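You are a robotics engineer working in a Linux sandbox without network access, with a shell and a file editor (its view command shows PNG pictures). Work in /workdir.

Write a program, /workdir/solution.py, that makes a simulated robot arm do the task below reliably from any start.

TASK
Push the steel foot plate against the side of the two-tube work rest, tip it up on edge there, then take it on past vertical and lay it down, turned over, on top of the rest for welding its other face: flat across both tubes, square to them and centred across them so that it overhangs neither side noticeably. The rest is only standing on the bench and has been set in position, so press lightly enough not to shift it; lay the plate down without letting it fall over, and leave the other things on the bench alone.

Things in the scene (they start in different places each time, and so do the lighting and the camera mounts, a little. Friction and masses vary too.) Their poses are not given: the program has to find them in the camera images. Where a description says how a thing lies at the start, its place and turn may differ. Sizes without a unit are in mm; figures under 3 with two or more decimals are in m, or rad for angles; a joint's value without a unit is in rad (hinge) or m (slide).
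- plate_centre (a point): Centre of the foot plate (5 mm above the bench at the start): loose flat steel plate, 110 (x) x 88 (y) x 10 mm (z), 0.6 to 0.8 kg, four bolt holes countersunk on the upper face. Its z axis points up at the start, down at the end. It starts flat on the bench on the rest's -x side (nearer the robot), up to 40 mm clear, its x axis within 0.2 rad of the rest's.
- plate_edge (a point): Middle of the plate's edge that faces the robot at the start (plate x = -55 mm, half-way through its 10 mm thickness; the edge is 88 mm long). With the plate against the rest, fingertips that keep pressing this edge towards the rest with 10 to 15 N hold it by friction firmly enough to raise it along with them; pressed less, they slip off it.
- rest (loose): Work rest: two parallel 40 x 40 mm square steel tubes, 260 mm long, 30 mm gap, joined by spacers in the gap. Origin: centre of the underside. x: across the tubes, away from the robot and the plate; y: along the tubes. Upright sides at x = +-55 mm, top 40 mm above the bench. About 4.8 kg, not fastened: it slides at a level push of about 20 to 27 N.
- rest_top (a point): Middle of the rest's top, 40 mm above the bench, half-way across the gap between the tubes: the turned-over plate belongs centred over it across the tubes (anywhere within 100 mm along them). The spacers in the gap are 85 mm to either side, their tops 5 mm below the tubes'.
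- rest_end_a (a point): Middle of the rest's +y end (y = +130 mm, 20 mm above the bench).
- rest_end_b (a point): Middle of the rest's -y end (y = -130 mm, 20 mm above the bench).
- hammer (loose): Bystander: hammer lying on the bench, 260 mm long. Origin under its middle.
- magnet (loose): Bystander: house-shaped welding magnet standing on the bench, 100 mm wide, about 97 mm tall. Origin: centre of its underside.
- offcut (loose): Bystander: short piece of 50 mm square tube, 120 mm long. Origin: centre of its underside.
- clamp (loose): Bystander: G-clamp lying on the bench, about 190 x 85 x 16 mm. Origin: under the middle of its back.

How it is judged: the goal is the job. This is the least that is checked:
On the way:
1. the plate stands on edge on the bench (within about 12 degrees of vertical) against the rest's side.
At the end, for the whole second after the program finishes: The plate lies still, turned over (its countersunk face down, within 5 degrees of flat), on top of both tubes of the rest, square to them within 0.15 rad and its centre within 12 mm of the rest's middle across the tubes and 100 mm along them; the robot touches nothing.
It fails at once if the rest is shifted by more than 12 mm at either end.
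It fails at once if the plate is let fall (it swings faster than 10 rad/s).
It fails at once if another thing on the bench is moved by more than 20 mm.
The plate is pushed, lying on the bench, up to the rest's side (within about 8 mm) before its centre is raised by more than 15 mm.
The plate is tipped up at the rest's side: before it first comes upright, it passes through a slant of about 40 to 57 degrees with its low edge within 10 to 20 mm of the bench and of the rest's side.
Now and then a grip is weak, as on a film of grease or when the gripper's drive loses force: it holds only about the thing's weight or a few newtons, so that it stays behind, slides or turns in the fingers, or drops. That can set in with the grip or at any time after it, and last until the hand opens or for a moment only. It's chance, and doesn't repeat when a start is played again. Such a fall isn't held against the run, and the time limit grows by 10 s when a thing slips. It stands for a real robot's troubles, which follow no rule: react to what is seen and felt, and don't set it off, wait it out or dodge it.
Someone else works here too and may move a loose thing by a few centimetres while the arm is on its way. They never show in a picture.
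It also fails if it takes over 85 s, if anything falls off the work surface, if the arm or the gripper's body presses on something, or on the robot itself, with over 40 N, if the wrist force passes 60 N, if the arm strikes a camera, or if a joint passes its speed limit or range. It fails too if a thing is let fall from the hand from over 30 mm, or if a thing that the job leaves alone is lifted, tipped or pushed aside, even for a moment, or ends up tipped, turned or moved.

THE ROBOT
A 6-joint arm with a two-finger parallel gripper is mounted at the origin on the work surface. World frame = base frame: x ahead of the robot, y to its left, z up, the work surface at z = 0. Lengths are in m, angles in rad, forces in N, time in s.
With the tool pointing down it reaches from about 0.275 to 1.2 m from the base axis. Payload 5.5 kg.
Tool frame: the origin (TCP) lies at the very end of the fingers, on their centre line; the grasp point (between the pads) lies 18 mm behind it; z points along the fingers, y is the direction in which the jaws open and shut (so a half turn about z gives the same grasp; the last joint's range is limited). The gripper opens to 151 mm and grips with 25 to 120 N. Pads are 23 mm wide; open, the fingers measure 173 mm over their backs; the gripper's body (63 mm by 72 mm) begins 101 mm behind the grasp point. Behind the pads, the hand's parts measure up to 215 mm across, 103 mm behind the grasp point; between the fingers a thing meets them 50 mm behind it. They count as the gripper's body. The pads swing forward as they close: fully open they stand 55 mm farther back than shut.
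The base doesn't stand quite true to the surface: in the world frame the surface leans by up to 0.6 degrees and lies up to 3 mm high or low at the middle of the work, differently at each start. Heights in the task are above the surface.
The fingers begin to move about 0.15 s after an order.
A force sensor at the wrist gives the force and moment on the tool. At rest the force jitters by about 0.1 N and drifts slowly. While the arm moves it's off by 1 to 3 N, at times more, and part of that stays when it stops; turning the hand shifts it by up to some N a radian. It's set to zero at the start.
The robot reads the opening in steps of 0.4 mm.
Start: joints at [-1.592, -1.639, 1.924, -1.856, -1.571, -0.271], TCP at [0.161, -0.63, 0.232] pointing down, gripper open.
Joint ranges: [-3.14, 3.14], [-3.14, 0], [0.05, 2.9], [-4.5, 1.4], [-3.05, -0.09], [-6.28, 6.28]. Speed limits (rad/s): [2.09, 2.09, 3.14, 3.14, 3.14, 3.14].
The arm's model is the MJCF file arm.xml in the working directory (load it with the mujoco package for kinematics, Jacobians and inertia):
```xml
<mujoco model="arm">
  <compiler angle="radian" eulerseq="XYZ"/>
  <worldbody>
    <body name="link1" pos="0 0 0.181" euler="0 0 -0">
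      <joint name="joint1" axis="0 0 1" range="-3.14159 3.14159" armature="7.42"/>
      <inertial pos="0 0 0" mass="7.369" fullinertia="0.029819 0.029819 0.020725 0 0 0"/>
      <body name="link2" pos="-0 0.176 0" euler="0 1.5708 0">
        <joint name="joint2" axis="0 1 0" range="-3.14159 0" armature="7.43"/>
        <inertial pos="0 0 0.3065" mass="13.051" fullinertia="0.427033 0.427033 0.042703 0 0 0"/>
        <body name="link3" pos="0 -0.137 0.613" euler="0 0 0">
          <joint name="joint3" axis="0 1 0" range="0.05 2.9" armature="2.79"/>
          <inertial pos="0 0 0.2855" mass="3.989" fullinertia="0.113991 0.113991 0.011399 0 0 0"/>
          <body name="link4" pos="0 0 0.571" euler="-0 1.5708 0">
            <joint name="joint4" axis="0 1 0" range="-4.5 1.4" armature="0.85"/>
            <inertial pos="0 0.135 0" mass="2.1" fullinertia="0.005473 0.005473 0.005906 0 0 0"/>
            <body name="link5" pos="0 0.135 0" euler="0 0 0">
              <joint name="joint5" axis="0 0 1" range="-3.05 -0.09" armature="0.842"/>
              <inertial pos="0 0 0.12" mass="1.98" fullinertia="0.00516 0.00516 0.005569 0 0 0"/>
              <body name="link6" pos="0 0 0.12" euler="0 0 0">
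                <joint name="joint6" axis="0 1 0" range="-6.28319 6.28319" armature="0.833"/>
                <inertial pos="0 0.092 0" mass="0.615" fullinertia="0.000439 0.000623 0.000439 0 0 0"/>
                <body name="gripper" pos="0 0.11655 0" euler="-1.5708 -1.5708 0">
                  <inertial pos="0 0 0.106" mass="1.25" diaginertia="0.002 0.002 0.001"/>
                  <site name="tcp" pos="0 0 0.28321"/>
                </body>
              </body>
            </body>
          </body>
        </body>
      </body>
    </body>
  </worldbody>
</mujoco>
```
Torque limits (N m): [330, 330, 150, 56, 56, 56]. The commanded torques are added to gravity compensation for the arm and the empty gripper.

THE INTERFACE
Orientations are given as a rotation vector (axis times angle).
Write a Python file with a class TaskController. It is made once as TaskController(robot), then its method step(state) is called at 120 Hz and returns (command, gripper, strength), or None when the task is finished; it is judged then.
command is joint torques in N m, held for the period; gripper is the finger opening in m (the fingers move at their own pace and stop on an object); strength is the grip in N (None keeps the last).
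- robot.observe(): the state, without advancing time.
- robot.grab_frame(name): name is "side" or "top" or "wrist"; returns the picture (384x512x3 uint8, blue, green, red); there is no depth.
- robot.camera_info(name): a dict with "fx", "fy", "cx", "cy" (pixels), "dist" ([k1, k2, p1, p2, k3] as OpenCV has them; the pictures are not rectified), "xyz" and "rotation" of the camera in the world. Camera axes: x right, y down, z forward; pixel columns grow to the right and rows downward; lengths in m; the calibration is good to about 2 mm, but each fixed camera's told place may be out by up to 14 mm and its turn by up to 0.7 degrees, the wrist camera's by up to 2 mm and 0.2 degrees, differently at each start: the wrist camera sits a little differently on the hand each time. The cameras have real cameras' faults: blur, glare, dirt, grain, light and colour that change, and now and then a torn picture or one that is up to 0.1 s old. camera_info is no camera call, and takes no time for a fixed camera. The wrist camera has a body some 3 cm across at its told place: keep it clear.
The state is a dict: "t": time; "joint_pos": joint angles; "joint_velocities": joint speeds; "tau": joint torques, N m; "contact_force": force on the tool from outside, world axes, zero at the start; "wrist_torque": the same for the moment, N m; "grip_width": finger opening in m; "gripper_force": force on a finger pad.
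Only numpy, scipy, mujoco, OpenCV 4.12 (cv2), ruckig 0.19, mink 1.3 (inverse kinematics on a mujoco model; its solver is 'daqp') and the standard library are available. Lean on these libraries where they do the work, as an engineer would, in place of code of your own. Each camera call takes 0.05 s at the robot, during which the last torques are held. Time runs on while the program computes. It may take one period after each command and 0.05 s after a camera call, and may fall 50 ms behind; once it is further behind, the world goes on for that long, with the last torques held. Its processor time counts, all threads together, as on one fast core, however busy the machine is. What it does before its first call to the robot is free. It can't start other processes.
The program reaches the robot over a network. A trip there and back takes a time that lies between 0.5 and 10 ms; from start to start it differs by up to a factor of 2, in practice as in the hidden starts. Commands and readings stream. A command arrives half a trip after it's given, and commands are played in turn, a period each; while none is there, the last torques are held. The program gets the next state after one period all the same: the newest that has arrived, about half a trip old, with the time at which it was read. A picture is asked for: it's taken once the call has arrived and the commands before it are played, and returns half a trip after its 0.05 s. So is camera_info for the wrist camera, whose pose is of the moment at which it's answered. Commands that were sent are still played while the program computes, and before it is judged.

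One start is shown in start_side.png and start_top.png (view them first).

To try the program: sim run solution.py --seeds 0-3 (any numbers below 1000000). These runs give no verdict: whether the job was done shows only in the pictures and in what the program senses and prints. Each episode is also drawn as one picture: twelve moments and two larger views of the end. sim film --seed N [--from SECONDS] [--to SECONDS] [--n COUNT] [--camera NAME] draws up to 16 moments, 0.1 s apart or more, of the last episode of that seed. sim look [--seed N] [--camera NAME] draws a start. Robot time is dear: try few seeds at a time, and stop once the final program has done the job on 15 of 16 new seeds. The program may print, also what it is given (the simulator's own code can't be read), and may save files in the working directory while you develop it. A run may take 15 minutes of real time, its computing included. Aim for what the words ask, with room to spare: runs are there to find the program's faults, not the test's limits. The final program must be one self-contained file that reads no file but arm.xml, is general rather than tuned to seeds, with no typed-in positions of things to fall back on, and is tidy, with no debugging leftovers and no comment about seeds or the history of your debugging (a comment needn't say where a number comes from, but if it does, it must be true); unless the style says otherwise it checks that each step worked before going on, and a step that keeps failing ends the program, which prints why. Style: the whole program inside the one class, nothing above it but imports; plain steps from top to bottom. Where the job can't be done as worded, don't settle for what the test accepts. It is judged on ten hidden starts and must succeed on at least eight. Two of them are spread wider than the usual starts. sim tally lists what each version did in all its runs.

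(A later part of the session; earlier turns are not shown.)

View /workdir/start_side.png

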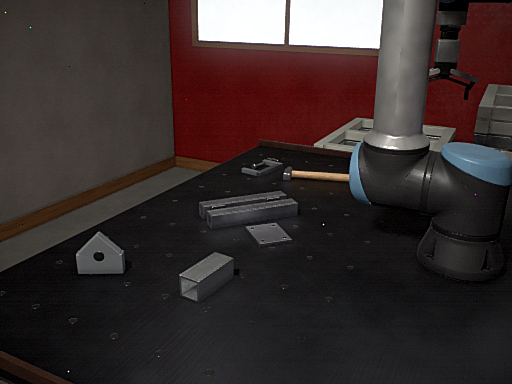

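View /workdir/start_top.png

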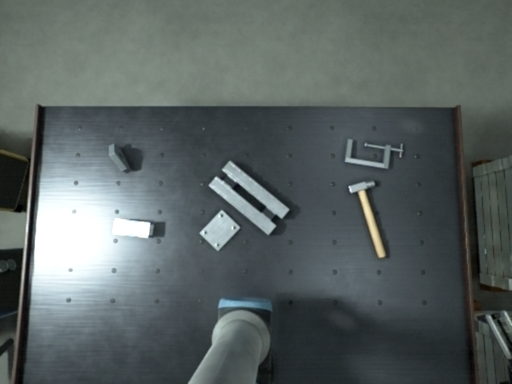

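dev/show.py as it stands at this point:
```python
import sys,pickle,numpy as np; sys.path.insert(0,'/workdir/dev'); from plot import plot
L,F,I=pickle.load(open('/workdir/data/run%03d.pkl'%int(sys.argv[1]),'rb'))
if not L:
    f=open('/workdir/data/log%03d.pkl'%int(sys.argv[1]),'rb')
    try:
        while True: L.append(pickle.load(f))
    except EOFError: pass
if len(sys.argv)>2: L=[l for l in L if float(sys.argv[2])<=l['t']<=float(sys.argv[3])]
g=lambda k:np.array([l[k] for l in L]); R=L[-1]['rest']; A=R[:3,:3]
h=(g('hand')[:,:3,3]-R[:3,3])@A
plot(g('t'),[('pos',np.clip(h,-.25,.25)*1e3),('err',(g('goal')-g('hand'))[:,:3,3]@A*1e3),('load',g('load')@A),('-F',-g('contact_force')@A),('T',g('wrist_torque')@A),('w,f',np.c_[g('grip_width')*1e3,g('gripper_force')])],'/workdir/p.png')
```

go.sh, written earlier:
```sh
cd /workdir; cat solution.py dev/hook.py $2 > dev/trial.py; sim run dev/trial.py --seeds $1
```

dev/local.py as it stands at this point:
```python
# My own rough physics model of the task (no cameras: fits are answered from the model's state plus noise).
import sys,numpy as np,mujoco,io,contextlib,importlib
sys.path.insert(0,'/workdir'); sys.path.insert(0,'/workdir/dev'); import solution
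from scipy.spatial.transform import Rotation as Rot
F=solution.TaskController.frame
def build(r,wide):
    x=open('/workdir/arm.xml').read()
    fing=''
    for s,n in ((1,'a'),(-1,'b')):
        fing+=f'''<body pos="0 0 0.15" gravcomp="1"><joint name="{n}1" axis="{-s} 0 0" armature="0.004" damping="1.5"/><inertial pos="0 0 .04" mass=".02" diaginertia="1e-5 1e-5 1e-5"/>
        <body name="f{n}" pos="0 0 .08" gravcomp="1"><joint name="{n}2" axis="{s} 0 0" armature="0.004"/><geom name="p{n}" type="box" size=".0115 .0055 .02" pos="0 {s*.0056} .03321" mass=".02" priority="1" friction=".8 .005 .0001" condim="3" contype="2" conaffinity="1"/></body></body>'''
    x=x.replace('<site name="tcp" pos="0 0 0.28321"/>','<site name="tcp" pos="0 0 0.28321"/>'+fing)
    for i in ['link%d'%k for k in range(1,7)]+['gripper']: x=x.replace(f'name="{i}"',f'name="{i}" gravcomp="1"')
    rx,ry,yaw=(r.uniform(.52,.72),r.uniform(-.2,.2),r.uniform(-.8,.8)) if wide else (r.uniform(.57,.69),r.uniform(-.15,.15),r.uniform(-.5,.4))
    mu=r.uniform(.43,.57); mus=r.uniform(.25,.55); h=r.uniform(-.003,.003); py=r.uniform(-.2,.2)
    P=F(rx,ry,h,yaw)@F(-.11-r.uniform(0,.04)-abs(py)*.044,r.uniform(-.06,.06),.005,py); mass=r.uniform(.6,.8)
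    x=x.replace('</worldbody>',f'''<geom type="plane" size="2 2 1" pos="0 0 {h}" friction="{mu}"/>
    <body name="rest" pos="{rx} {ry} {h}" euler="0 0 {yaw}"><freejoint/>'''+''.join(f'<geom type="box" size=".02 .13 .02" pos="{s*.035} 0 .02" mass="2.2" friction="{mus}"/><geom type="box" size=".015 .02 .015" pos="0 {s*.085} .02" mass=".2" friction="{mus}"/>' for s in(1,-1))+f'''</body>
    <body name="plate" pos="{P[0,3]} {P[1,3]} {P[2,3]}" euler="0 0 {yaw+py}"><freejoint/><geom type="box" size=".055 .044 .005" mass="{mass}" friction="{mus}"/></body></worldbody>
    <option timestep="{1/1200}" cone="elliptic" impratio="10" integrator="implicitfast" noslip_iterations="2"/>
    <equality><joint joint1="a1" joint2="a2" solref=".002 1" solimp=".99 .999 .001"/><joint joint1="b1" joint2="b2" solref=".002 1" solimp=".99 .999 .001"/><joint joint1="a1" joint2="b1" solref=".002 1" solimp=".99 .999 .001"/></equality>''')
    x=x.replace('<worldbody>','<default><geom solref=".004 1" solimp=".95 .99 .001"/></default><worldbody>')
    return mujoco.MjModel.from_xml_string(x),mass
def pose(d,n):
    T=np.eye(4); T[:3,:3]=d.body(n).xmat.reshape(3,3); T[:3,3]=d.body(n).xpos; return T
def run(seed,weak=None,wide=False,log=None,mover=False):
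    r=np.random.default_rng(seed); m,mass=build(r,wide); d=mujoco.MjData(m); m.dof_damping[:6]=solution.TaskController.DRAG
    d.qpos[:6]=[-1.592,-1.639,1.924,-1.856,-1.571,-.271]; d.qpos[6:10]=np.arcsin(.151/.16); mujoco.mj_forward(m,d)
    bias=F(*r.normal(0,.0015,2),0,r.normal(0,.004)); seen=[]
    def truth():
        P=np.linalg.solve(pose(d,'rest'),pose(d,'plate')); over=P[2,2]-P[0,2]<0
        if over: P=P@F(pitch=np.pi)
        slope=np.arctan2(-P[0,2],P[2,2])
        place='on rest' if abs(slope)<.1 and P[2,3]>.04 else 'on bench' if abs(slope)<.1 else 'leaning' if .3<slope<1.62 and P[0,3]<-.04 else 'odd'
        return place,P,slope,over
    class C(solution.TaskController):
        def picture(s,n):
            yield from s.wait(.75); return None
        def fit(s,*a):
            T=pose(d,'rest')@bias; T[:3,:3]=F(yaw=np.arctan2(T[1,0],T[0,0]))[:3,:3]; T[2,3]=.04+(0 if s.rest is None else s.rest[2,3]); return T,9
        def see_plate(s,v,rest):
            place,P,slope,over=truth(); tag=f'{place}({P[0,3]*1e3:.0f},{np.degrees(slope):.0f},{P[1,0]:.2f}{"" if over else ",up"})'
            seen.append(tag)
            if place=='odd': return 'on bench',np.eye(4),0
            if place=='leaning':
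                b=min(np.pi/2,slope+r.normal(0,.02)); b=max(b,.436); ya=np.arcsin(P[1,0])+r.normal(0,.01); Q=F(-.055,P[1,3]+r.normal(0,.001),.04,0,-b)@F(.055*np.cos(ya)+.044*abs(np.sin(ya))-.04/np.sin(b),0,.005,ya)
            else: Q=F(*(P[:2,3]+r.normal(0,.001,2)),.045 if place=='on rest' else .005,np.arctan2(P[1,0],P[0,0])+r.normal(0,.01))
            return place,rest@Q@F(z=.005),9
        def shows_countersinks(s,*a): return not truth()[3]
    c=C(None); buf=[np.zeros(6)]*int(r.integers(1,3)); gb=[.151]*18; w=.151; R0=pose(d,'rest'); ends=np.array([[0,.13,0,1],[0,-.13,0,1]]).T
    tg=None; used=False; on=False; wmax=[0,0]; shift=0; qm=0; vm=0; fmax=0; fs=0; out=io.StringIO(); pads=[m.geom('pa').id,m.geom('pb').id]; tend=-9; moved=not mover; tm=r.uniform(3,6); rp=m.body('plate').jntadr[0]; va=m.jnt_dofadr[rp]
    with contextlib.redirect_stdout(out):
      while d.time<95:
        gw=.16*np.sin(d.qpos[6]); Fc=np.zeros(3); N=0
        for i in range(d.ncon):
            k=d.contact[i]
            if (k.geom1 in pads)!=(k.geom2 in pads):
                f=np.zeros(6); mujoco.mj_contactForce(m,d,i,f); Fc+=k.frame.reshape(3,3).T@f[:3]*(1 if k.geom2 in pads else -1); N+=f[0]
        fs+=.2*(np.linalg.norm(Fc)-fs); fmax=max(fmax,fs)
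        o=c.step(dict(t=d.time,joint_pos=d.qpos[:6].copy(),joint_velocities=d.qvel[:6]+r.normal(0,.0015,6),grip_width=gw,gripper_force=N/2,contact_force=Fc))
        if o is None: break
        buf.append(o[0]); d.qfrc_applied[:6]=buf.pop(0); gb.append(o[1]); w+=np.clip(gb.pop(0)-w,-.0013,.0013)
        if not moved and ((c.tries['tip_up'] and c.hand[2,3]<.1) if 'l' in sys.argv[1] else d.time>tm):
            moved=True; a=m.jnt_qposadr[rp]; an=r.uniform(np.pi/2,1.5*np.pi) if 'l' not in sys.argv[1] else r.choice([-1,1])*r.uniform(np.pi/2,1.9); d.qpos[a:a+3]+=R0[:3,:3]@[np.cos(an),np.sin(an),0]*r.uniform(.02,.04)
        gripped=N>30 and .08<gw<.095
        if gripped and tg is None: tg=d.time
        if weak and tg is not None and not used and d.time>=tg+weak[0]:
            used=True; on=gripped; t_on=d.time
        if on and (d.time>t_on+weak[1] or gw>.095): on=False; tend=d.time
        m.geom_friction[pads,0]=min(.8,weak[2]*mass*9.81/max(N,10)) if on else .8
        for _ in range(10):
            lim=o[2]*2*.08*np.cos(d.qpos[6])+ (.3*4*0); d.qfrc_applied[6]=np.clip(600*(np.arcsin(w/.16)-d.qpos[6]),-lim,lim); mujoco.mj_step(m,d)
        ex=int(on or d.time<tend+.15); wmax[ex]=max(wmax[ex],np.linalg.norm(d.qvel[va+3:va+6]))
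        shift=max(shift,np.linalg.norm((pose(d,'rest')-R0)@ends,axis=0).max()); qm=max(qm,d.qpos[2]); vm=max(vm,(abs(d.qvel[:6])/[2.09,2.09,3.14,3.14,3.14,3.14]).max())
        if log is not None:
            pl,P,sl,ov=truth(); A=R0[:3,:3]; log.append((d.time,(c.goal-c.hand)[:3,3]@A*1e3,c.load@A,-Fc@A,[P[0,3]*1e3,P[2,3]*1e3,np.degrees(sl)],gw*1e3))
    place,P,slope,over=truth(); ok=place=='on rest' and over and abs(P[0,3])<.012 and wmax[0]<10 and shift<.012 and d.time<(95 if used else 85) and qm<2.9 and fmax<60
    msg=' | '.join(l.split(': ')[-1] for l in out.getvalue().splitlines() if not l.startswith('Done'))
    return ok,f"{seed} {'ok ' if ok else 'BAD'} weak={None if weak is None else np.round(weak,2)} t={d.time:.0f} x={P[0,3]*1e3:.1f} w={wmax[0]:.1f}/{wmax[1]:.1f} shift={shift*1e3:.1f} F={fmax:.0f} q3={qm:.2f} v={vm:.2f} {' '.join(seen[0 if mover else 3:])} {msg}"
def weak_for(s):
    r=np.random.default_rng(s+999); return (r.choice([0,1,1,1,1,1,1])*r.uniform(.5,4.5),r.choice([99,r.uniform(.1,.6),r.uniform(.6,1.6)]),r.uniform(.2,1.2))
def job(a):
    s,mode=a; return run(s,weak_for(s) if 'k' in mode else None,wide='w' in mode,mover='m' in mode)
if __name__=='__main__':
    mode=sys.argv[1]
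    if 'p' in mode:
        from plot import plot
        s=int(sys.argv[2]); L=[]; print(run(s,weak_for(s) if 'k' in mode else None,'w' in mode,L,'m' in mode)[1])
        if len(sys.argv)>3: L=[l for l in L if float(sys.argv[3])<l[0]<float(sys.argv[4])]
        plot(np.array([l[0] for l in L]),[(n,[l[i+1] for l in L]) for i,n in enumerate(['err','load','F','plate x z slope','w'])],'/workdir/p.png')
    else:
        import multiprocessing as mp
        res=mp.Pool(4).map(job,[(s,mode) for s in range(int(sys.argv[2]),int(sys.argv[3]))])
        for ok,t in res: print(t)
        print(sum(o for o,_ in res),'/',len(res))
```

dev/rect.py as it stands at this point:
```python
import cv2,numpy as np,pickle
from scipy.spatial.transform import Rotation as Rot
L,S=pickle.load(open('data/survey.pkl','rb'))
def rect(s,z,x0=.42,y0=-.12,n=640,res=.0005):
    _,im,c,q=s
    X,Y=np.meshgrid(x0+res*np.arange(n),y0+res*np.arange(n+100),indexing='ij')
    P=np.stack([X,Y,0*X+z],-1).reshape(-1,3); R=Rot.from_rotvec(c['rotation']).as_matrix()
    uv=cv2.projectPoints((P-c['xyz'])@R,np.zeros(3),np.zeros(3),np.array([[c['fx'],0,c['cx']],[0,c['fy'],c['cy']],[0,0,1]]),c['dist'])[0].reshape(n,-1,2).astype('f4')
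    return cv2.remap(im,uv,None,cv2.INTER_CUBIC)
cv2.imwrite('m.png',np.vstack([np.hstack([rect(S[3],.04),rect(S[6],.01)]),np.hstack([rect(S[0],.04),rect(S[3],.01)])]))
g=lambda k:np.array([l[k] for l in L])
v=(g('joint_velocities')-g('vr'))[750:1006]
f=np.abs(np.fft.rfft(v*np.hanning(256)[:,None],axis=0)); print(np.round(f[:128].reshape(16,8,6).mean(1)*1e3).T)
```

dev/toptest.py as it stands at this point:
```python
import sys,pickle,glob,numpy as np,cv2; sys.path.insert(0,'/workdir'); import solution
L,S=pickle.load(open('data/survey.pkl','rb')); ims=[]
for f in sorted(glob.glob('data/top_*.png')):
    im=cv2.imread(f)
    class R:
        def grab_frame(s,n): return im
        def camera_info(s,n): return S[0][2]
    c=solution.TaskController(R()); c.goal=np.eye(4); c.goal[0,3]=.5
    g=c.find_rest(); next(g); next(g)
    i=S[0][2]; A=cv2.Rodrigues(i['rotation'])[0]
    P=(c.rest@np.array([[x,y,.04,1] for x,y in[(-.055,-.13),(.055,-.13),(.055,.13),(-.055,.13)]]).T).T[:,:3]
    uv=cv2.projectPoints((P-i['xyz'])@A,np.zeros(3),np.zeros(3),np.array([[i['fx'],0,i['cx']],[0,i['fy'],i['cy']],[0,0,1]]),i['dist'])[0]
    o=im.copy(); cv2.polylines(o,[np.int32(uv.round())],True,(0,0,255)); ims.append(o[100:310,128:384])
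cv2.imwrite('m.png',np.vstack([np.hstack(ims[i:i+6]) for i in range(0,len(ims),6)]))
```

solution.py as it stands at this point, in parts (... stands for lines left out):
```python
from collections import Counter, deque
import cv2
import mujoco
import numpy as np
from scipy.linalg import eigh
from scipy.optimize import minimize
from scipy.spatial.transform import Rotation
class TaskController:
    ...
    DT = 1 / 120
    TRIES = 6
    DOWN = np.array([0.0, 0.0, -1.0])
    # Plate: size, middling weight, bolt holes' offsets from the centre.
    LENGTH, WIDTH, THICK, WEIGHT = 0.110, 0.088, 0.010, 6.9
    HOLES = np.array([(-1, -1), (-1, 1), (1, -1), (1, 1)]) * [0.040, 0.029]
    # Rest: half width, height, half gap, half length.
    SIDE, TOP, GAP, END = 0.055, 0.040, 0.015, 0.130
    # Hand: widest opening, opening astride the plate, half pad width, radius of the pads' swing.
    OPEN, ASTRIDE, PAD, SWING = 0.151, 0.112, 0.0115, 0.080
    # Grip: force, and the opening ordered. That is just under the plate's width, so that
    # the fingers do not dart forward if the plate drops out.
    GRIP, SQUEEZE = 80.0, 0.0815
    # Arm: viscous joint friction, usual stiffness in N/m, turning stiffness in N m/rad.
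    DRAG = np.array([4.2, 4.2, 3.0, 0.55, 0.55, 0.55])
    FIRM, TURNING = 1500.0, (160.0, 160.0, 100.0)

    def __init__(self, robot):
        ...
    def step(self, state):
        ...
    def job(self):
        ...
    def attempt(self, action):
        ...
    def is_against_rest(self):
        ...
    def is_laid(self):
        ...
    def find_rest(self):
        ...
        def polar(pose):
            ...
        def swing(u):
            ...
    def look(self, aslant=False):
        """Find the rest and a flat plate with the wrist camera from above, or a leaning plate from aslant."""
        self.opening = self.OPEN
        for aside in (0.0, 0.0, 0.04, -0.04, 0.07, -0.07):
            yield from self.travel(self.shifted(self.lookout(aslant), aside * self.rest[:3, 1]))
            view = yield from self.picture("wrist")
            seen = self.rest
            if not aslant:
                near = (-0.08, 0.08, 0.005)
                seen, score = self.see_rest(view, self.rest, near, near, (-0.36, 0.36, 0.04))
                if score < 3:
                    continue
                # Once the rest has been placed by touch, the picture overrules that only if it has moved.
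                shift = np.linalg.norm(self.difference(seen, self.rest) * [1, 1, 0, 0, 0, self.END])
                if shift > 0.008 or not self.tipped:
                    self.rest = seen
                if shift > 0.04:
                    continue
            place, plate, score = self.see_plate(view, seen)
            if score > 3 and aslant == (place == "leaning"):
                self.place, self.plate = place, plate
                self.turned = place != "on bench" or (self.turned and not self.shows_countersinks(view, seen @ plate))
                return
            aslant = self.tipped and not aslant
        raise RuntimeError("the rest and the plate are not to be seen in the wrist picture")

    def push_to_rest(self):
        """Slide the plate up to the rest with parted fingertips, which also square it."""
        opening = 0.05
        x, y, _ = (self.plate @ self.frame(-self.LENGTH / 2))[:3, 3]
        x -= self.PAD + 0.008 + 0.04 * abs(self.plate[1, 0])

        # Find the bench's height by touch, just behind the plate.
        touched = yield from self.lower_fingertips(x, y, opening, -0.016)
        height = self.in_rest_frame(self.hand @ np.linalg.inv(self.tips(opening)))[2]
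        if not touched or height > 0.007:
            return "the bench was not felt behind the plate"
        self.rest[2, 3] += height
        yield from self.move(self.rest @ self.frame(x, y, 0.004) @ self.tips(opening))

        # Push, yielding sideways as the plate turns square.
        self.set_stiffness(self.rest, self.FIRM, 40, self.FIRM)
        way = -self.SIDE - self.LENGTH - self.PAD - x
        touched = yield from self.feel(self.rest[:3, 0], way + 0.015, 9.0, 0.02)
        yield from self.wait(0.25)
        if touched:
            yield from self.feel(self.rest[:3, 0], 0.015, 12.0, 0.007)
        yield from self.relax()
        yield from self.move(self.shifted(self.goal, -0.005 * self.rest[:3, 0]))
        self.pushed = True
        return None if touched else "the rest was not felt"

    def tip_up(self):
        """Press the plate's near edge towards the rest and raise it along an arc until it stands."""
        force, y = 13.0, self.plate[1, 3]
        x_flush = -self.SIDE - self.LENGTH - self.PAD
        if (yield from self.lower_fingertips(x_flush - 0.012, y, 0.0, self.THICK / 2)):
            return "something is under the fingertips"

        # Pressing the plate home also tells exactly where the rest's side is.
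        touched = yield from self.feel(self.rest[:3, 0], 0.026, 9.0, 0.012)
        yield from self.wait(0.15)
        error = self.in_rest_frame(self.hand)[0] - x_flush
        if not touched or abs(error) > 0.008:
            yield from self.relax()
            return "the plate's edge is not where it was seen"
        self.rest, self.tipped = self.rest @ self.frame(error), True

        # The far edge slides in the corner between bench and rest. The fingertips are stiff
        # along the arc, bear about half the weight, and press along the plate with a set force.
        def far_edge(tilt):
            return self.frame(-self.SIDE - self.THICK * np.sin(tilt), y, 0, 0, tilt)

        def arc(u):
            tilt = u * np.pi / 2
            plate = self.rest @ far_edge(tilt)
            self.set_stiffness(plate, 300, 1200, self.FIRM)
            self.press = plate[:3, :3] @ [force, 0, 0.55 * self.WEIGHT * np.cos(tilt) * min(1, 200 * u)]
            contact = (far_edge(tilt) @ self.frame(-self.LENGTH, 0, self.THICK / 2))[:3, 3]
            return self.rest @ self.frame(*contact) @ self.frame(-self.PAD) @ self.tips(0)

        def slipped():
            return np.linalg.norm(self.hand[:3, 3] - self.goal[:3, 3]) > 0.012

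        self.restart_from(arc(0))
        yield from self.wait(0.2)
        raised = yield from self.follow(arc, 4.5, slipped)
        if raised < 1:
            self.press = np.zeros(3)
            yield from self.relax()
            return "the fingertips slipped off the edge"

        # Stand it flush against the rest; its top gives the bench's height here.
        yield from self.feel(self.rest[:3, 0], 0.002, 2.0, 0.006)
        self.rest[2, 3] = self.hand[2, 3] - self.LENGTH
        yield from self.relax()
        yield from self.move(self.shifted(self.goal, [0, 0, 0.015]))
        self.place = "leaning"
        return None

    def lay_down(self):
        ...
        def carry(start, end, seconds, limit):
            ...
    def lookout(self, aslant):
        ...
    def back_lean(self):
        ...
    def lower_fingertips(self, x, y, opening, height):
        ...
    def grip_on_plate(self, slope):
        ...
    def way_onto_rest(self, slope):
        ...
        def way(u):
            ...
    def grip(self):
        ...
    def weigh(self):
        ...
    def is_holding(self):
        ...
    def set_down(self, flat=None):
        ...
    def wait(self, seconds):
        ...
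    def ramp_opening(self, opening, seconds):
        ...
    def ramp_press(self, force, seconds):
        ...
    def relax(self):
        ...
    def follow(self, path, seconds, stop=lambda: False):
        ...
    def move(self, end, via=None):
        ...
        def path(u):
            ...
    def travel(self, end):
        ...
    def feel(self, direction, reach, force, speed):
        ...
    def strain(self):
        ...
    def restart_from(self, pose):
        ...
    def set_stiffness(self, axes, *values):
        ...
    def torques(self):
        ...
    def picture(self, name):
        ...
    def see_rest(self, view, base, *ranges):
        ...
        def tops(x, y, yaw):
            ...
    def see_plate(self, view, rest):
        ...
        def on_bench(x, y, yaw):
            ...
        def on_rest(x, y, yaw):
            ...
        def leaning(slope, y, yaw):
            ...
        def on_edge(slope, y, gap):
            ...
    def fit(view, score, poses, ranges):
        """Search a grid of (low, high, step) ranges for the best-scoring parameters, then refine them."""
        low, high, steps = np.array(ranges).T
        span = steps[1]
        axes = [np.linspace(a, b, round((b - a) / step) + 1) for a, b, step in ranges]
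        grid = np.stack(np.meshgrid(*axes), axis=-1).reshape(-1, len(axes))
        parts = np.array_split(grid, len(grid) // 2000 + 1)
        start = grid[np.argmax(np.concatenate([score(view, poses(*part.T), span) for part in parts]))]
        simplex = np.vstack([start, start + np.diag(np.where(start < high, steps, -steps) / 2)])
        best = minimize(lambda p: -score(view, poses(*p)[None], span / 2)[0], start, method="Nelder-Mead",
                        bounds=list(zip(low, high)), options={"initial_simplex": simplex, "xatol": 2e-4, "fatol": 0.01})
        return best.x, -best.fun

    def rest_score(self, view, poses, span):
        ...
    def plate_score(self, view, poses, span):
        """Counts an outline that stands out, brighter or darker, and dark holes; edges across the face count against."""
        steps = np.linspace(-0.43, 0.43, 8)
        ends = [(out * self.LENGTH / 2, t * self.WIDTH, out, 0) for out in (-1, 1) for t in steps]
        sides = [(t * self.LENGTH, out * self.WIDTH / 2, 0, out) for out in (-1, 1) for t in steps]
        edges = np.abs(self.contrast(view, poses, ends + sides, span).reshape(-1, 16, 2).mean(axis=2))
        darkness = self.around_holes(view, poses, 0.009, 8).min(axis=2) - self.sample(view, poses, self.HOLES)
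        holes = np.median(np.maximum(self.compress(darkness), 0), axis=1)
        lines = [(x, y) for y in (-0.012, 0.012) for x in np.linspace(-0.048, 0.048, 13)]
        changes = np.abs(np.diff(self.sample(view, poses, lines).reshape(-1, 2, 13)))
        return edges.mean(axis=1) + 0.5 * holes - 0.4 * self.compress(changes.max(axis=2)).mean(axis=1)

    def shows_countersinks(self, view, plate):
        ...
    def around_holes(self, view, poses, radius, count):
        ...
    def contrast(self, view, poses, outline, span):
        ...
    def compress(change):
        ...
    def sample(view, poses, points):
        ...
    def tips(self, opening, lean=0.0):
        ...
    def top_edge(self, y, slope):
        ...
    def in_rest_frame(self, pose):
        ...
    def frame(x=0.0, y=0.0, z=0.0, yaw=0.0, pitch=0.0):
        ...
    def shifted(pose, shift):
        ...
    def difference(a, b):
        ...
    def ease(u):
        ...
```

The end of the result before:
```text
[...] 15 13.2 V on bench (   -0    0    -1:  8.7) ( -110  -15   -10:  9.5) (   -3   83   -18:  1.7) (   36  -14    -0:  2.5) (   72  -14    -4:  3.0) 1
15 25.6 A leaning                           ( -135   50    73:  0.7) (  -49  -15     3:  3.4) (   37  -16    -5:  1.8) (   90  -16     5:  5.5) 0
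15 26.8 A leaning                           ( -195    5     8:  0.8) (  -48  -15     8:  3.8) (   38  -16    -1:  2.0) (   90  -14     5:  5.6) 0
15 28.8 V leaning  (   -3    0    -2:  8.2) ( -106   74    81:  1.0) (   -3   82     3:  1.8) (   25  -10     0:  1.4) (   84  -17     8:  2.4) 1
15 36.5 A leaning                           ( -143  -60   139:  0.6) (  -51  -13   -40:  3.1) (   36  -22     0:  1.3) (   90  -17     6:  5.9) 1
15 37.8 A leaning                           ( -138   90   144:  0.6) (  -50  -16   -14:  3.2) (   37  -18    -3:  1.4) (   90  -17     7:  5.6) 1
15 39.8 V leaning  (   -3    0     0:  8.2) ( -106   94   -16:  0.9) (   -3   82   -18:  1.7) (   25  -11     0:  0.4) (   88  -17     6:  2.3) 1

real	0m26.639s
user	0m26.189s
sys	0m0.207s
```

```bash
cd /workdir; python - <<'E'
s=open('solution.py').read()
def rep(a,b):
    global s
    assert s.count(a)==1,a; s=s.replace(a,b)
rep("if score > 3 and aslant","if score > 3.5 and aslant")
rep('"""Counts an outline that stands out, brighter or darker, and dark holes; edges across the face count against."""','"""High for an outline that stands out, brighter or darker, with dark holes and no edge across the face."""')
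rep('''"""Search a grid of (low, high, step) ranges for the best-scoring parameters, then refine them."""''','''"""Search a grid of (low, high, step) ranges for the best-scoring parameters, then refine them.

        The second parameter is a length; its step sets how far to either side of an edge is compared.
        """''')
open('solution.py','w').write(s)
s=open('dev/local.py').read()
rep("def fit(s,*a):","def see_rest(s,*a):"); rep("T[2,3]=.04+(0","T[2,3]=(0"); rep("return place,rest@Q@F(z=.005),9","return place,Q,9")
rep("ya=np.arcsin(P[1,0])+r.normal(0,.01);","ya=(np.arcsin(P[1,0])+r.normal(0,.01))*(b<.7); b=np.pi/2 if b>1.466 else b;")
open('dev/local.py','w').write(s)
E
export OMP_NUM_THREADS=1 OPENBLAS_NUM_THREADS=1; awk 'length>120' solution.py; python dev/toptest.py >/dev/null 2>&1; python dev/local.py wmk 800 880 > /tmp/k.txt; grep -E "BAD|F=[5-9][0-9] |/ 80|w=([5-9]|1[0-9])\.[0-9]/|t=[7-9]|missed|met|q3=2.8[4-9]" /tmp/k.txt; sim run solution.py --seeds 2000-2005
```

```text
844 BAD weak=[2.17 0.23 0.95] t=95 x=0.1 w=0.8/0.3 shift=0.1 F=26 q3=2.66 v=0.70 on bench(-156,-0,0.17,up) on bench(-121,0,0.32,up) on bench(-121,0,0.30,up) on bench(-120,0,0.27,up) on bench(-118,0,0.22,up) on bench(-115,0,0.12,up) on bench(-110,0,0.00,up) leaning(-60,90,0.00) on rest(-5,0,-0.00) 
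79 / 80
seed 2000: ran (39.24 s, 0.73 s of it while the program computed)
  peaks (forces smoothed over 0.04 s; joint_speed as a share of its limit): {'wrist_N': 14.34, 'joint_speed': 0.69}
  printed:
    Done: the plate lies -1.1 mm from the rest's middle, +0.011 rad from square.
seed 2001: ran (39.38 s, 0.76 s of it while the program computed)
  peaks (forces smoothed over 0.04 s; joint_speed as a share of its limit): {'wrist_N': 14.23, 'joint_speed': 0.69}
  printed:
    Done: the plate lies -1.3 mm from the rest's middle, +0.018 rad from square.
seed 2002: ran (39.12 s, 0.72 s of it while the program computed)
  peaks (forces smoothed over 0.04 s; joint_speed as a share of its limit): {'wrist_N': 15.04, 'joint_speed': 0.69}
  printed:
    Done: the plate lies -1.1 mm from the rest's middle, +0.009 rad from square.
seed 2003: ran (38.68 s, 0.72 s of it while the program computed)
  peaks (forces smoothed over 0.04 s; joint_speed as a share of its limit): {'wrist_N': 14.43, 'joint_speed': 0.68}
  printed:
    Done: the plate lies -1.1 mm from the rest's middle, +0.007 rad from square.
seed 2004: ran (38.86 s, 0.72 s of it while the program computed)
  peaks (forces smoothed over 0.04 s; joint_speed as a share of its limit): {'wrist_N': 14.19, 'joint_speed': 0.69}
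  printed:
    Done: the plate lies -3.2 mm from the rest's middle, +0.005 rad from square.
seed 2005: ran (39.49 s, 0.73 s of it while the program computed)
  peaks (forces smoothed over 0.04 s; joint_speed as a share of its limit): {'wrist_N': 15.12, 'joint_speed': 0.69}
  printed:
    Done: the plate lies -1.1 mm from the rest's middle, +0.010 rad from square.
seed 2000 drawn, picture: /workdir/pics/film_33_2000.png
seed 2001 drawn, picture: /workdir/pics/film_33_2001.png
seed 2002 drawn, picture: /workdir/pics/film_33_2002.png
seed 2003 drawn, picture: /workdir/pics/film_33_2003.png
seed 2004 drawn, picture: /workdir/pics/film_33_2004.png
seed 2005 drawn, picture: /workdir/pics/film_33_2005.png
6 run
```

```bash
cd /workdir; export OMP_NUM_THREADS=1 OPENBLAS_NUM_THREADS=1
python - <<'E'
s=open('dev/local.py').read()
s=s.replace("py=r.uniform(-.2,.2)","py=r.uniform(-.2,.2) if 'y' not in sys.argv[1] else r.choice([-1,1])*r.uniform(.2,.36)").replace("-.11-r.uniform(0,.04)-abs","-.11-r.uniform(0,.04)*(.3 if 'y' in sys.argv[1] else 1)-abs")
open('dev/local.py','w').write(s)
E
cnt(){ python dev/local.py ym 900 932 2>&1 >/dev/null; }; 
t(){ python dev/local.py y 900 940 > /tmp/y.txt; tail -1 /tmp/y.txt; grep -o " t=[0-9]*" /tmp/y.txt | tr -d ' t=' | sort -n | tr '\n' ' '; echo; grep -o "shift=[0-9.]*" /tmp/y.txt | sort -t= -k2 -n | tail -1; }
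t; cp solution.py dev/v4.py
python - <<'E'
s=open('solution.py').read()
a="""        if touched:
            yield from self.feel(self.rest[:3, 0], 0.015, 12.0, 0.007)
"""
b="""        askew = self.in_rest_frame(self.hand)[0] < x + way - 0.005
        if touched and askew:
            yield from self.ramp_press(2.0 * np.sign(self.plate[1, 0]) * self.rest[:3, 1], 0.1)
        if touched:
            yield from self.feel(self.rest[:3, 0], 0.03, 12.0, 0.007)
"""
assert a in s; open('solution.py','w').write(s.replace(a,b))
E
t
```

```text
40 / 40
39 39 39 39 40 40 40 40 40 40 40 40 40 40 40 40 40 40 40 40 41 41 48 49 49 49 49 50 50 57 57 57 57 57 57 58 58 59 66 75 
shift=0.3
40 / 40
39 39 39 39 40 40 40 40 40 40 40 40 40 40 40 40 40 41 41 41 41 41 41 41 41 41 41 41 41 41 41 41 41 41 41 41 41 42 42 49 
shift=0.5
```

```bash
cd /workdir; export OMP_NUM_THREADS=1 OPENBLAS_NUM_THREADS=1; python - <<'E'
s=open('solution.py').read()
a=s.index("        # Push, yielding sideways"); b=s.index("        yield from self.relax()\n        yield from self.move(self.shifted(self.goal, -0.005")
s=s[:a]+'''        # Push, yielding sideways as the plate turns square. If it stops short, a corner has met
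        # the rest first: then help the near edge round.
        self.set_stiffness(self.rest, self.FIRM, 40, self.FIRM)
        touched = yield from self.feel(self.rest[:3, 0], self.FLUSH + 0.015 - x, 9.0, 0.02)
        yield from self.wait(0.25)
        if touched:
            if self.in_rest_frame(self.hand)[0] < self.FLUSH - 0.005:
                yield from self.ramp_press(2.0 * np.sign(self.plate[1, 0]) * self.rest[:3, 1], 0.1)
            yield from self.feel(self.rest[:3, 0], 0.03, 12.0, 0.007)
'''+s[b:]
s=s.replace("        x_flush = -self.SIDE - self.LENGTH - self.PAD\n","").replace("x_flush","self.FLUSH")
s=s.replace("    # Grip: force","    # The fingertips' x in the rest's frame when they hold the flat plate against its side.\n    FLUSH = -SIDE - LENGTH - PAD\n    # Grip: force")
open('solution.py','w').write(s)
E
python dev/local.py y 900 908 | tail -1
python - <<'E'
import sys,pickle,glob,numpy as np,cv2; sys.path.insert(0,'/workdir'); import solution
L,S=pickle.load(open('data/survey.pkl','rb')); out=[]
for f in sorted(glob.glob('data/top_*.png')):
    im=cv2.imread(f)
    class R:
        def grab_frame(s,n): return im
        def camera_info(s,n): return S[0][2]
    c=solution.TaskController(R()); g=c.picture('top')
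    try:
        while True: next(g)
    except StopIteration as e: v=e.value
    r,sc=c.see_rest(v,np.eye(4),(0.3,0.9,0.008),(-0.4,0.4,0.008),(-1.4,1.4,0.08)); _,P,s2=c.see_plate(v,r)
    out.append((round(-.11-P[0,3]-.044*abs(P[1,0]),3),round(P[1,0],2),round(sc,1),f))
print(min(o[2] for o in out)); [print(*o) for o in sorted(out)[:10]]
E
```

```text
8 / 8
8.1
0.008 -0.12 10.8 data/top_27.png
0.011 -0.13 9.1 data/top_26.png
0.011 0.06 9.4 data/top_18.png
0.013 -0.17 10.0 data/top_30.png
0.015 -0.11 9.9 data/top_31.png
0.015 0.01 10.2 data/top_38.png
0.016 -0.18 10.3 data/top_24.png
0.016 -0.17 9.3 data/top_21.png
0.016 -0.12 9.6 data/top_23.png
0.016 0.16 8.5 data/top_36.png
```

```bash
cd /workdir; bash dev/go.sh 30; python dev/show.py 16 6 13
```

View /workdir/p.png

```text
seed 30: stopped at 0.38 s: the program stopped with an error, or used up its computing time (0.38 s)
  peaks (forces smoothed over 0.04 s; joint_speed as a share of its limit): {'wrist_N': 0.08, 'joint_speed': 0.0}
  printed:
    Traceback (most recent call last):
      File "/workdir/dev/trial.py", line 650, in step
        out=super().step(st)
      File "/workdir/dev/trial.py", line 76, in step
        next(self.script)
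        ~~~~^^^^^^^^^^^^^
      File "/workdir/dev/trial.py", line 88, in job
        yield from self.find_rest()
      File "/workdir/dev/trial.py", line 123, in find_rest
        self.rest, score = self.see_rest(view, np.eye(4), (0.3, 0.9, 0.008), (-0.4, 0.4, 0.008), (-1.4, 1.4, 0.08))
                           ~~~~~~~~~~~~~^^^^^^^^^^^^^^^^^^^^^^^^^^^^^^^^^^^^^^^^^^^^^^^^^^^^^^^^^^^^^^^^^^^^^^^^^^^
      File "/workdir/dev/trial.py", line 492, in see_rest
        best, score = self.fit(view, self.rest_score, tops, ranges)
                      ~~~~~~~~^^^^^^^^^^^^^^^^^^^^^^^^^^^^^^^^^^^^^
    TypeError: TaskController.fit() missing 1 required positional argument: 'span'
    /workdir/data/run016.pkl
1 run
Traceback (most recent call last):
  File "/workdir/dev/show.py", line 2, in <module>
    L,F,I=pickle.load(open('/workdir/data/run%03d.pkl'%int(sys.argv[1]),'rb'))
          ~~~~~~~~~~~^^^^^^^^^^^^^^^^^^^^^^^^^^^^^^^^^^^^^^^^^^^^^^^^^^^^^^^^^
EOFError: Ran out of input
```

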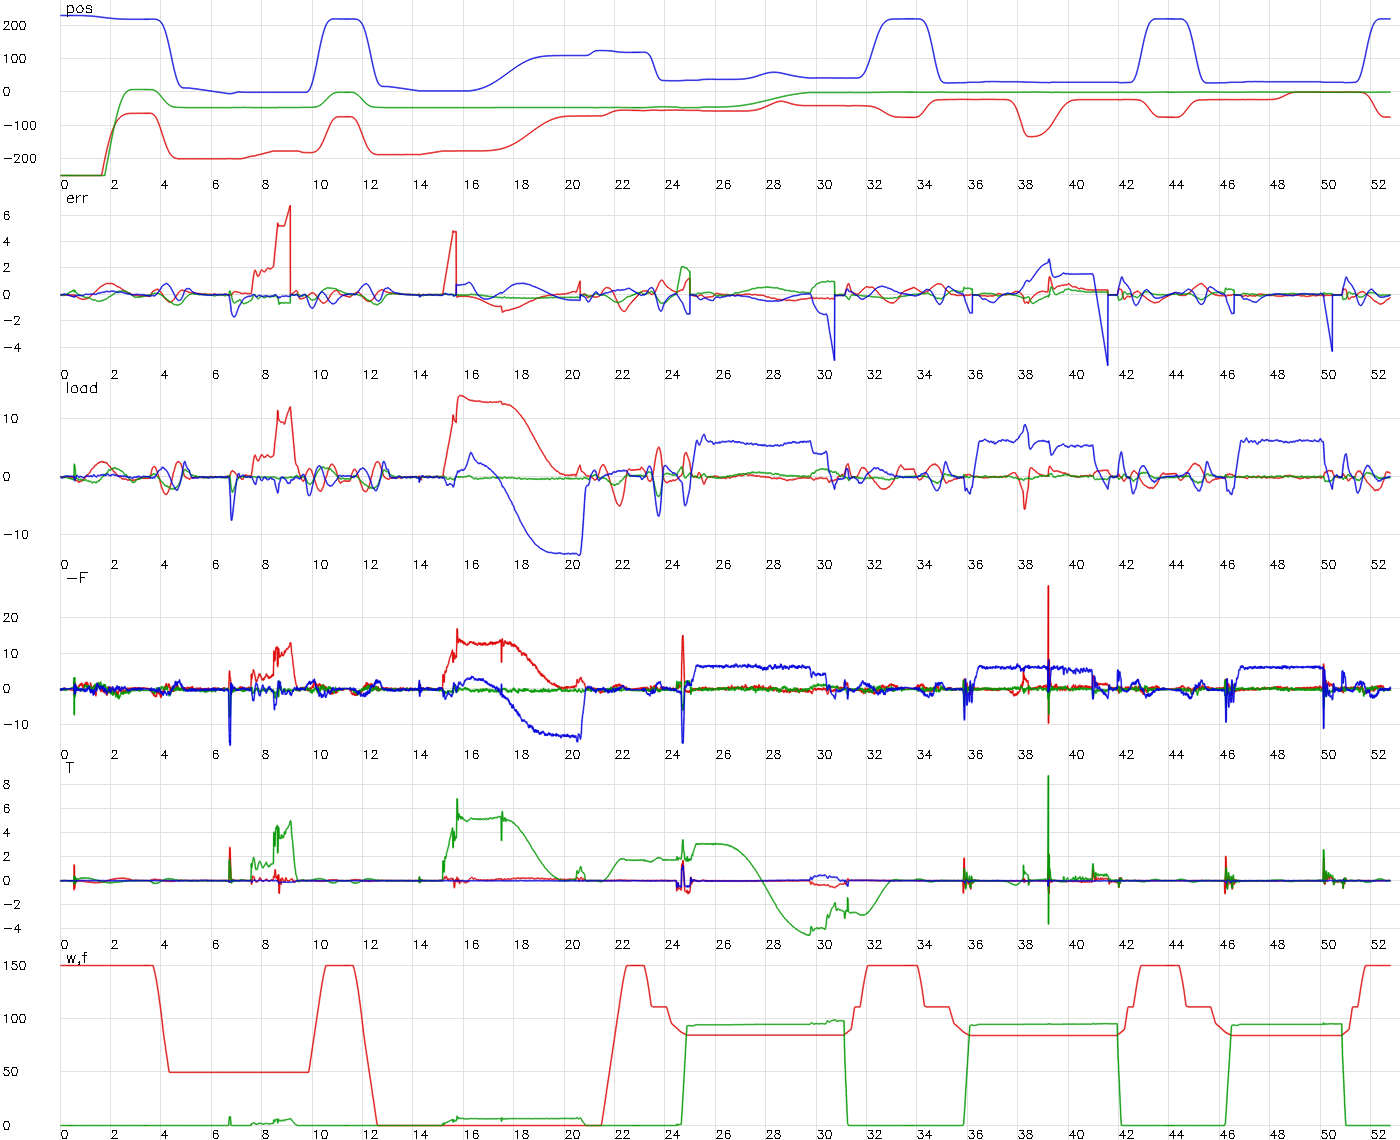

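```bash
cd /workdir; md5sum solution.py; sim run solution.py --seeds 30; sim film --seed 30 --from 7 --to 24 --n 16 --camera wrist; sim run solution.py --seeds 3000-3004
```

```text
5bbb9ec910b0e6f1d119078b4104ca14  solution.py
seed 30: ran (38.97 s, 0.69 s of it while the program computed)
  peaks (forces smoothed over 0.04 s; joint_speed as a share of its limit): {'wrist_N': 15.27, 'joint_speed': 0.68}
  printed:
    Done: the plate lies -1.1 mm from the rest's middle, +0.020 rad from square.
seed 30 drawn, picture: /workdir/pics/film_35_30.png
1 run
picture: /workdir/pics/part_4_30.png
seed 3000: ran (39.48 s, 0.72 s of it while the program computed)
  peaks (forces smoothed over 0.04 s; joint_speed as a share of its limit): {'wrist_N': 15.09, 'joint_speed': 0.69}
  printed:
    Done: the plate lies -1.3 mm from the rest's middle, +0.013 rad from square.
seed 3001: ran (39.54 s, 0.79 s of it while the program computed)
  peaks (forces smoothed over 0.04 s; joint_speed as a share of its limit): {'wrist_N': 14.38, 'joint_speed': 0.69}
  printed:
    Done: the plate lies -1.4 mm from the rest's middle, -0.003 rad from square.
seed 3002: ran (39.96 s, 0.74 s of it while the program computed)
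  peaks (forces smoothed over 0.04 s; joint_speed as a share of its limit): {'wrist_N': 15.05, 'joint_speed': 0.69}
  printed:
    Done: the plate lies -0.6 mm from the rest's middle, +0.002 rad from square.
seed 3003: ran (39.67 s, 0.77 s of it while the program computed)
  peaks (forces smoothed over 0.04 s; joint_speed as a share of its limit): {'wrist_N': 14.52, 'joint_speed': 0.69}
  printed:
    Done: the plate lies -1.2 mm from the rest's middle, +0.011 rad from square.
seed 3004: ran (39.39 s, 0.76 s of it while the program computed)
  peaks (forces smoothed over 0.04 s; joint_speed as a share of its limit): {'wrist_N': 14.37, 'joint_speed': 0.69}
  printed:
    Done: the plate lies -1.0 mm from the rest's middle, -0.004 rad from square.
seed 3000 drawn, picture: /workdir/pics/film_40_3000.png
seed 3001 drawn, picture: /workdir/pics/film_40_3001.png
seed 3002 drawn, picture: /workdir/pics/film_40_3002.png
seed 3003 drawn, picture: /workdir/pics/film_40_3003.png
seed 3004 drawn, picture: /workdir/pics/film_40_3004.png
5 run
```

View /workdir/pics/part_4_30.png

```bash
cd /workdir; sim run solution.py --seeds 3005-3009
```

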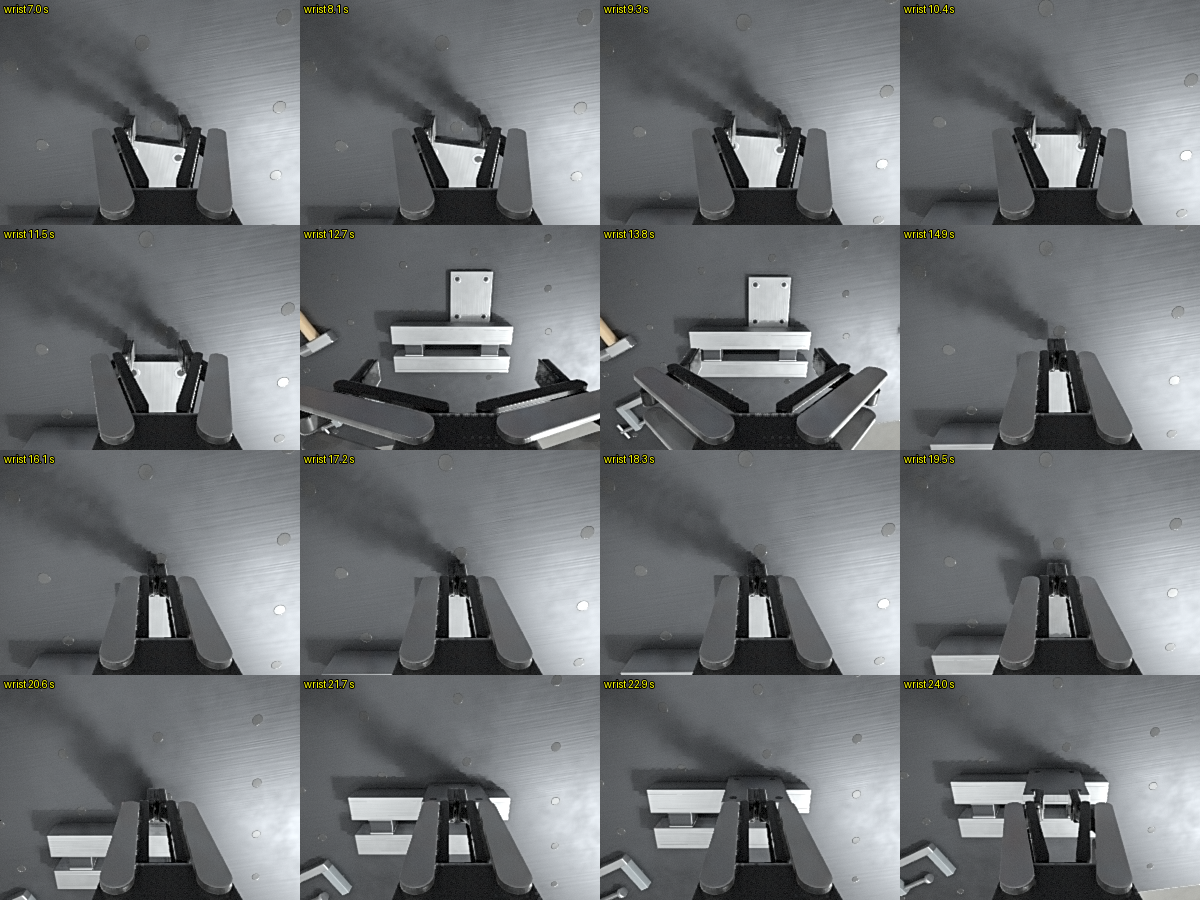

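```text
seed 3005: ran (38.77 s, 0.72 s of it while the program computed)
  peaks (forces smoothed over 0.04 s; joint_speed as a share of its limit): {'wrist_N': 14.03, 'joint_speed': 0.7}
  printed:
    Done: the plate lies -1.4 mm from the rest's middle, +0.013 rad from square.
seed 3006: ran (39.72 s, 0.74 s of it while the program computed)
  peaks (forces smoothed over 0.04 s; joint_speed as a share of its limit): {'wrist_N': 15.21, 'joint_speed': 0.69}
  printed:
    Done: the plate lies -3.3 mm from the rest's middle, -0.009 rad from square.
seed 3007: ran (39.54 s, 0.72 s of it while the program computed)
  peaks (forces smoothed over 0.04 s; joint_speed as a share of its limit): {'wrist_N': 17.17, 'joint_speed': 0.69}
  printed:
    Done: the plate lies -1.4 mm from the rest's middle, +0.015 rad from square.
seed 3008: ran (39.38 s, 0.71 s of it while the program computed)
  peaks (forces smoothed over 0.04 s; joint_speed as a share of its limit): {'wrist_N': 17.72, 'joint_speed': 0.69}
  printed:
    Done: the plate lies -1.5 mm from the rest's middle, +0.010 rad from square.
seed 3009: ran (39.87 s, 0.76 s of it while the program computed)
  peaks (forces smoothed over 0.04 s; joint_speed as a share of its limit): {'wrist_N': 14.14, 'joint_speed': 0.69}
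  printed:
    Done: the plate lies -1.3 mm from the rest's middle, -0.002 rad from square.
seed 3005 drawn, picture: /workdir/pics/film_45_3005.png
seed 3006 drawn, picture: /workdir/pics/film_45_3006.png
seed 3007 drawn, picture: /workdir/pics/film_45_3007.png
seed 3008 drawn, picture: /workdir/pics/film_45_3008.png
seed 3009 drawn, picture: /workdir/pics/film_45_3009.png
5 run
```

```bash
cd /workdir; sim run solution.py --seeds 3010-3014; md5sum solution.py; python - <<'E'
import cv2,glob,numpy as np
T=[]
for s in [30]+list(range(3000,3015)):
    im=cv2.imread(sorted(glob.glob(f'pics/film_*_{s}.png'))[-1])[675:,:600]; im=im[120:340,110:490].copy(); cv2.putText(im,str(s),(4,16),0,.55,(0,255,255)); T.append(im)
cv2.imwrite('m.png',np.vstack([np.hstack(T[i:i+4]) for i in range(0,16,4)]))
E
sim tally | tail -30
```

View /workdir/m.png

```text
seed 3010: ran (39.5 s, 0.74 s of it while the program computed)
  peaks (forces smoothed over 0.04 s; joint_speed as a share of its limit): {'wrist_N': 14.17, 'joint_speed': 0.69}
  printed:
    Done: the plate lies -4.0 mm from the rest's middle, +0.017 rad from square.
seed 3011: ran (39.63 s, 0.76 s of it while the program computed)
  peaks (forces smoothed over 0.04 s; joint_speed as a share of its limit): {'wrist_N': 14.79, 'joint_speed': 0.69}
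  printed:
    Done: the plate lies -1.2 mm from the rest's middle, +0.003 rad from square.
seed 3012: ran (39.15 s, 0.79 s of it while the program computed)
  peaks (forces smoothed over 0.04 s; joint_speed as a share of its limit): {'wrist_N': 14.35, 'joint_speed': 0.69}
  printed:
    Done: the plate lies -1.6 mm from the rest's middle, +0.009 rad from square.
seed 3013: ran (38.92 s, 0.76 s of it while the program computed)
  peaks (forces smoothed over 0.04 s; joint_speed as a share of its limit): {'wrist_N': 14.05, 'joint_speed': 0.69}
  printed:
    Done: the plate lies -1.4 mm from the rest's middle, +0.004 rad from square.
seed 3014: ran (39.65 s, 0.76 s of it while the program computed)
  peaks (forces smoothed over 0.04 s; joint_speed as a share of its limit): {'wrist_N': 14.21, 'joint_speed': 0.69}
  printed:
    Done: the plate lies -1.4 mm from the rest's middle, -0.003 rad from square.
seed 3010 drawn, picture: /workdir/pics/film_50_3010.png
seed 3011 drawn, picture: /workdir/pics/film_50_3011.png
seed 3012 drawn, picture: /workdir/pics/film_50_3012.png
seed 3013 drawn, picture: /workdir/pics/film_50_3013.png
seed 3014 drawn, picture: /workdir/pics/film_50_3014.png
5 run
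5bbb9ec910b0e6f1d119078b4104ca14  solution.py
versions 1-2: 2 runs
version 3, dev/trial.py: 1 runs, on seeds 1; peak wrist force 11 N, highest fall 0 mm, largest shift of a thing to be left alone 0 mm
version 4, dev/trial.py: 4 runs, on seeds 2-5; peak wrist force 18 N, highest fall 0 mm, largest shift of a thing to be left alone 0 mm
version 5, dev/trial.py: 1 runs, on seeds 5; peak wrist force 23 N, highest fall 2 mm, largest shift of a thing to be left alone 0 mm
version 6, dev/trial.py: 1 runs, on seeds 6; peak wrist force 64 N, highest fall 0 mm, largest shift of a thing to be left alone 17 mm
version 7, dev/trial.py: 1 runs, on seeds 6; peak wrist force 14 N, highest fall 0 mm, largest shift of a thing to be left alone 0 mm
version 8, dev/trial.py: 4 runs, on seeds 11-14; peak wrist force 17 N, highest fall 0 mm, largest shift of a thing to be left alone 0 mm
version 9, dev/trial.py: 1 runs, on seeds 38; peak wrist force 18 N, highest fall 1 mm, largest shift of a thing to be left alone 0 mm
version 10, solution.py: 10 runs, on seeds 1000-1009; peak wrist force 16 N, highest fall 1 mm, largest shift of a thing to be left alone 0 mm
version 11, dev/trial.py: 2 runs, on seeds 1004,1006; peak wrist force 15 N, highest fall 0 mm, largest shift of a thing to be left alone 0 mm
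version 12, solution.py: 6 runs, on seeds 2000-2005; peak wrist force 15 N, highest fall 0 mm, largest shift of a thing to be left alone 0 mm
version 13, dev/trial.py: 1 runs, on seeds 30; peak wrist force 0 N, highest fall 0 mm, largest shift of a thing to be left alone 0 mm
version 14, solution.py as it stands: 16 runs, on seeds 30,3000-3014; peak wrist force 18 N, highest fall 0 mm, largest shift of a thing to be left alone 0 mm
```

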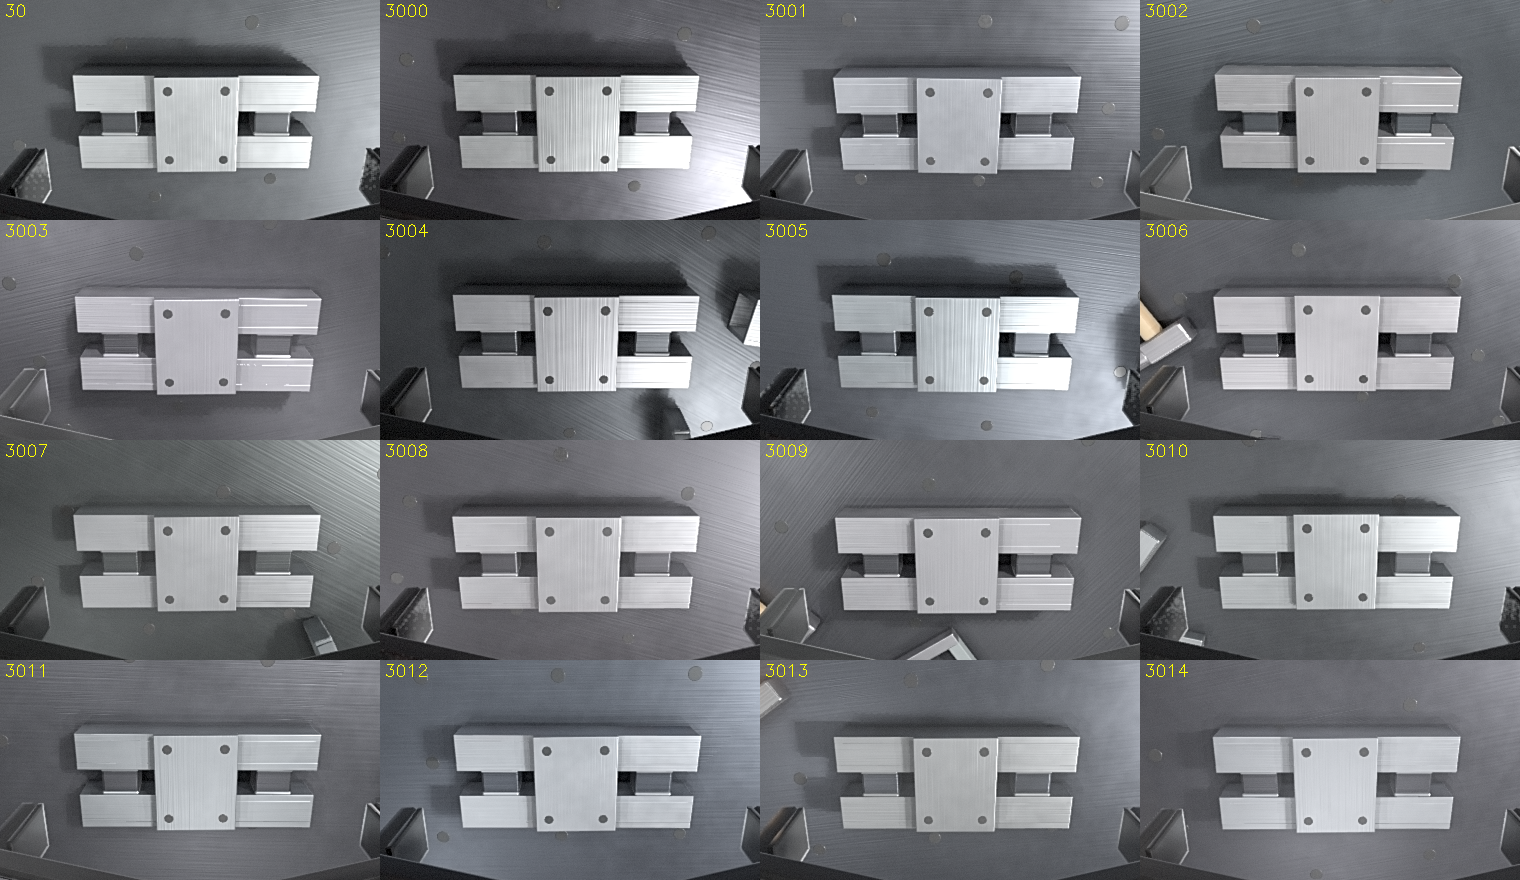

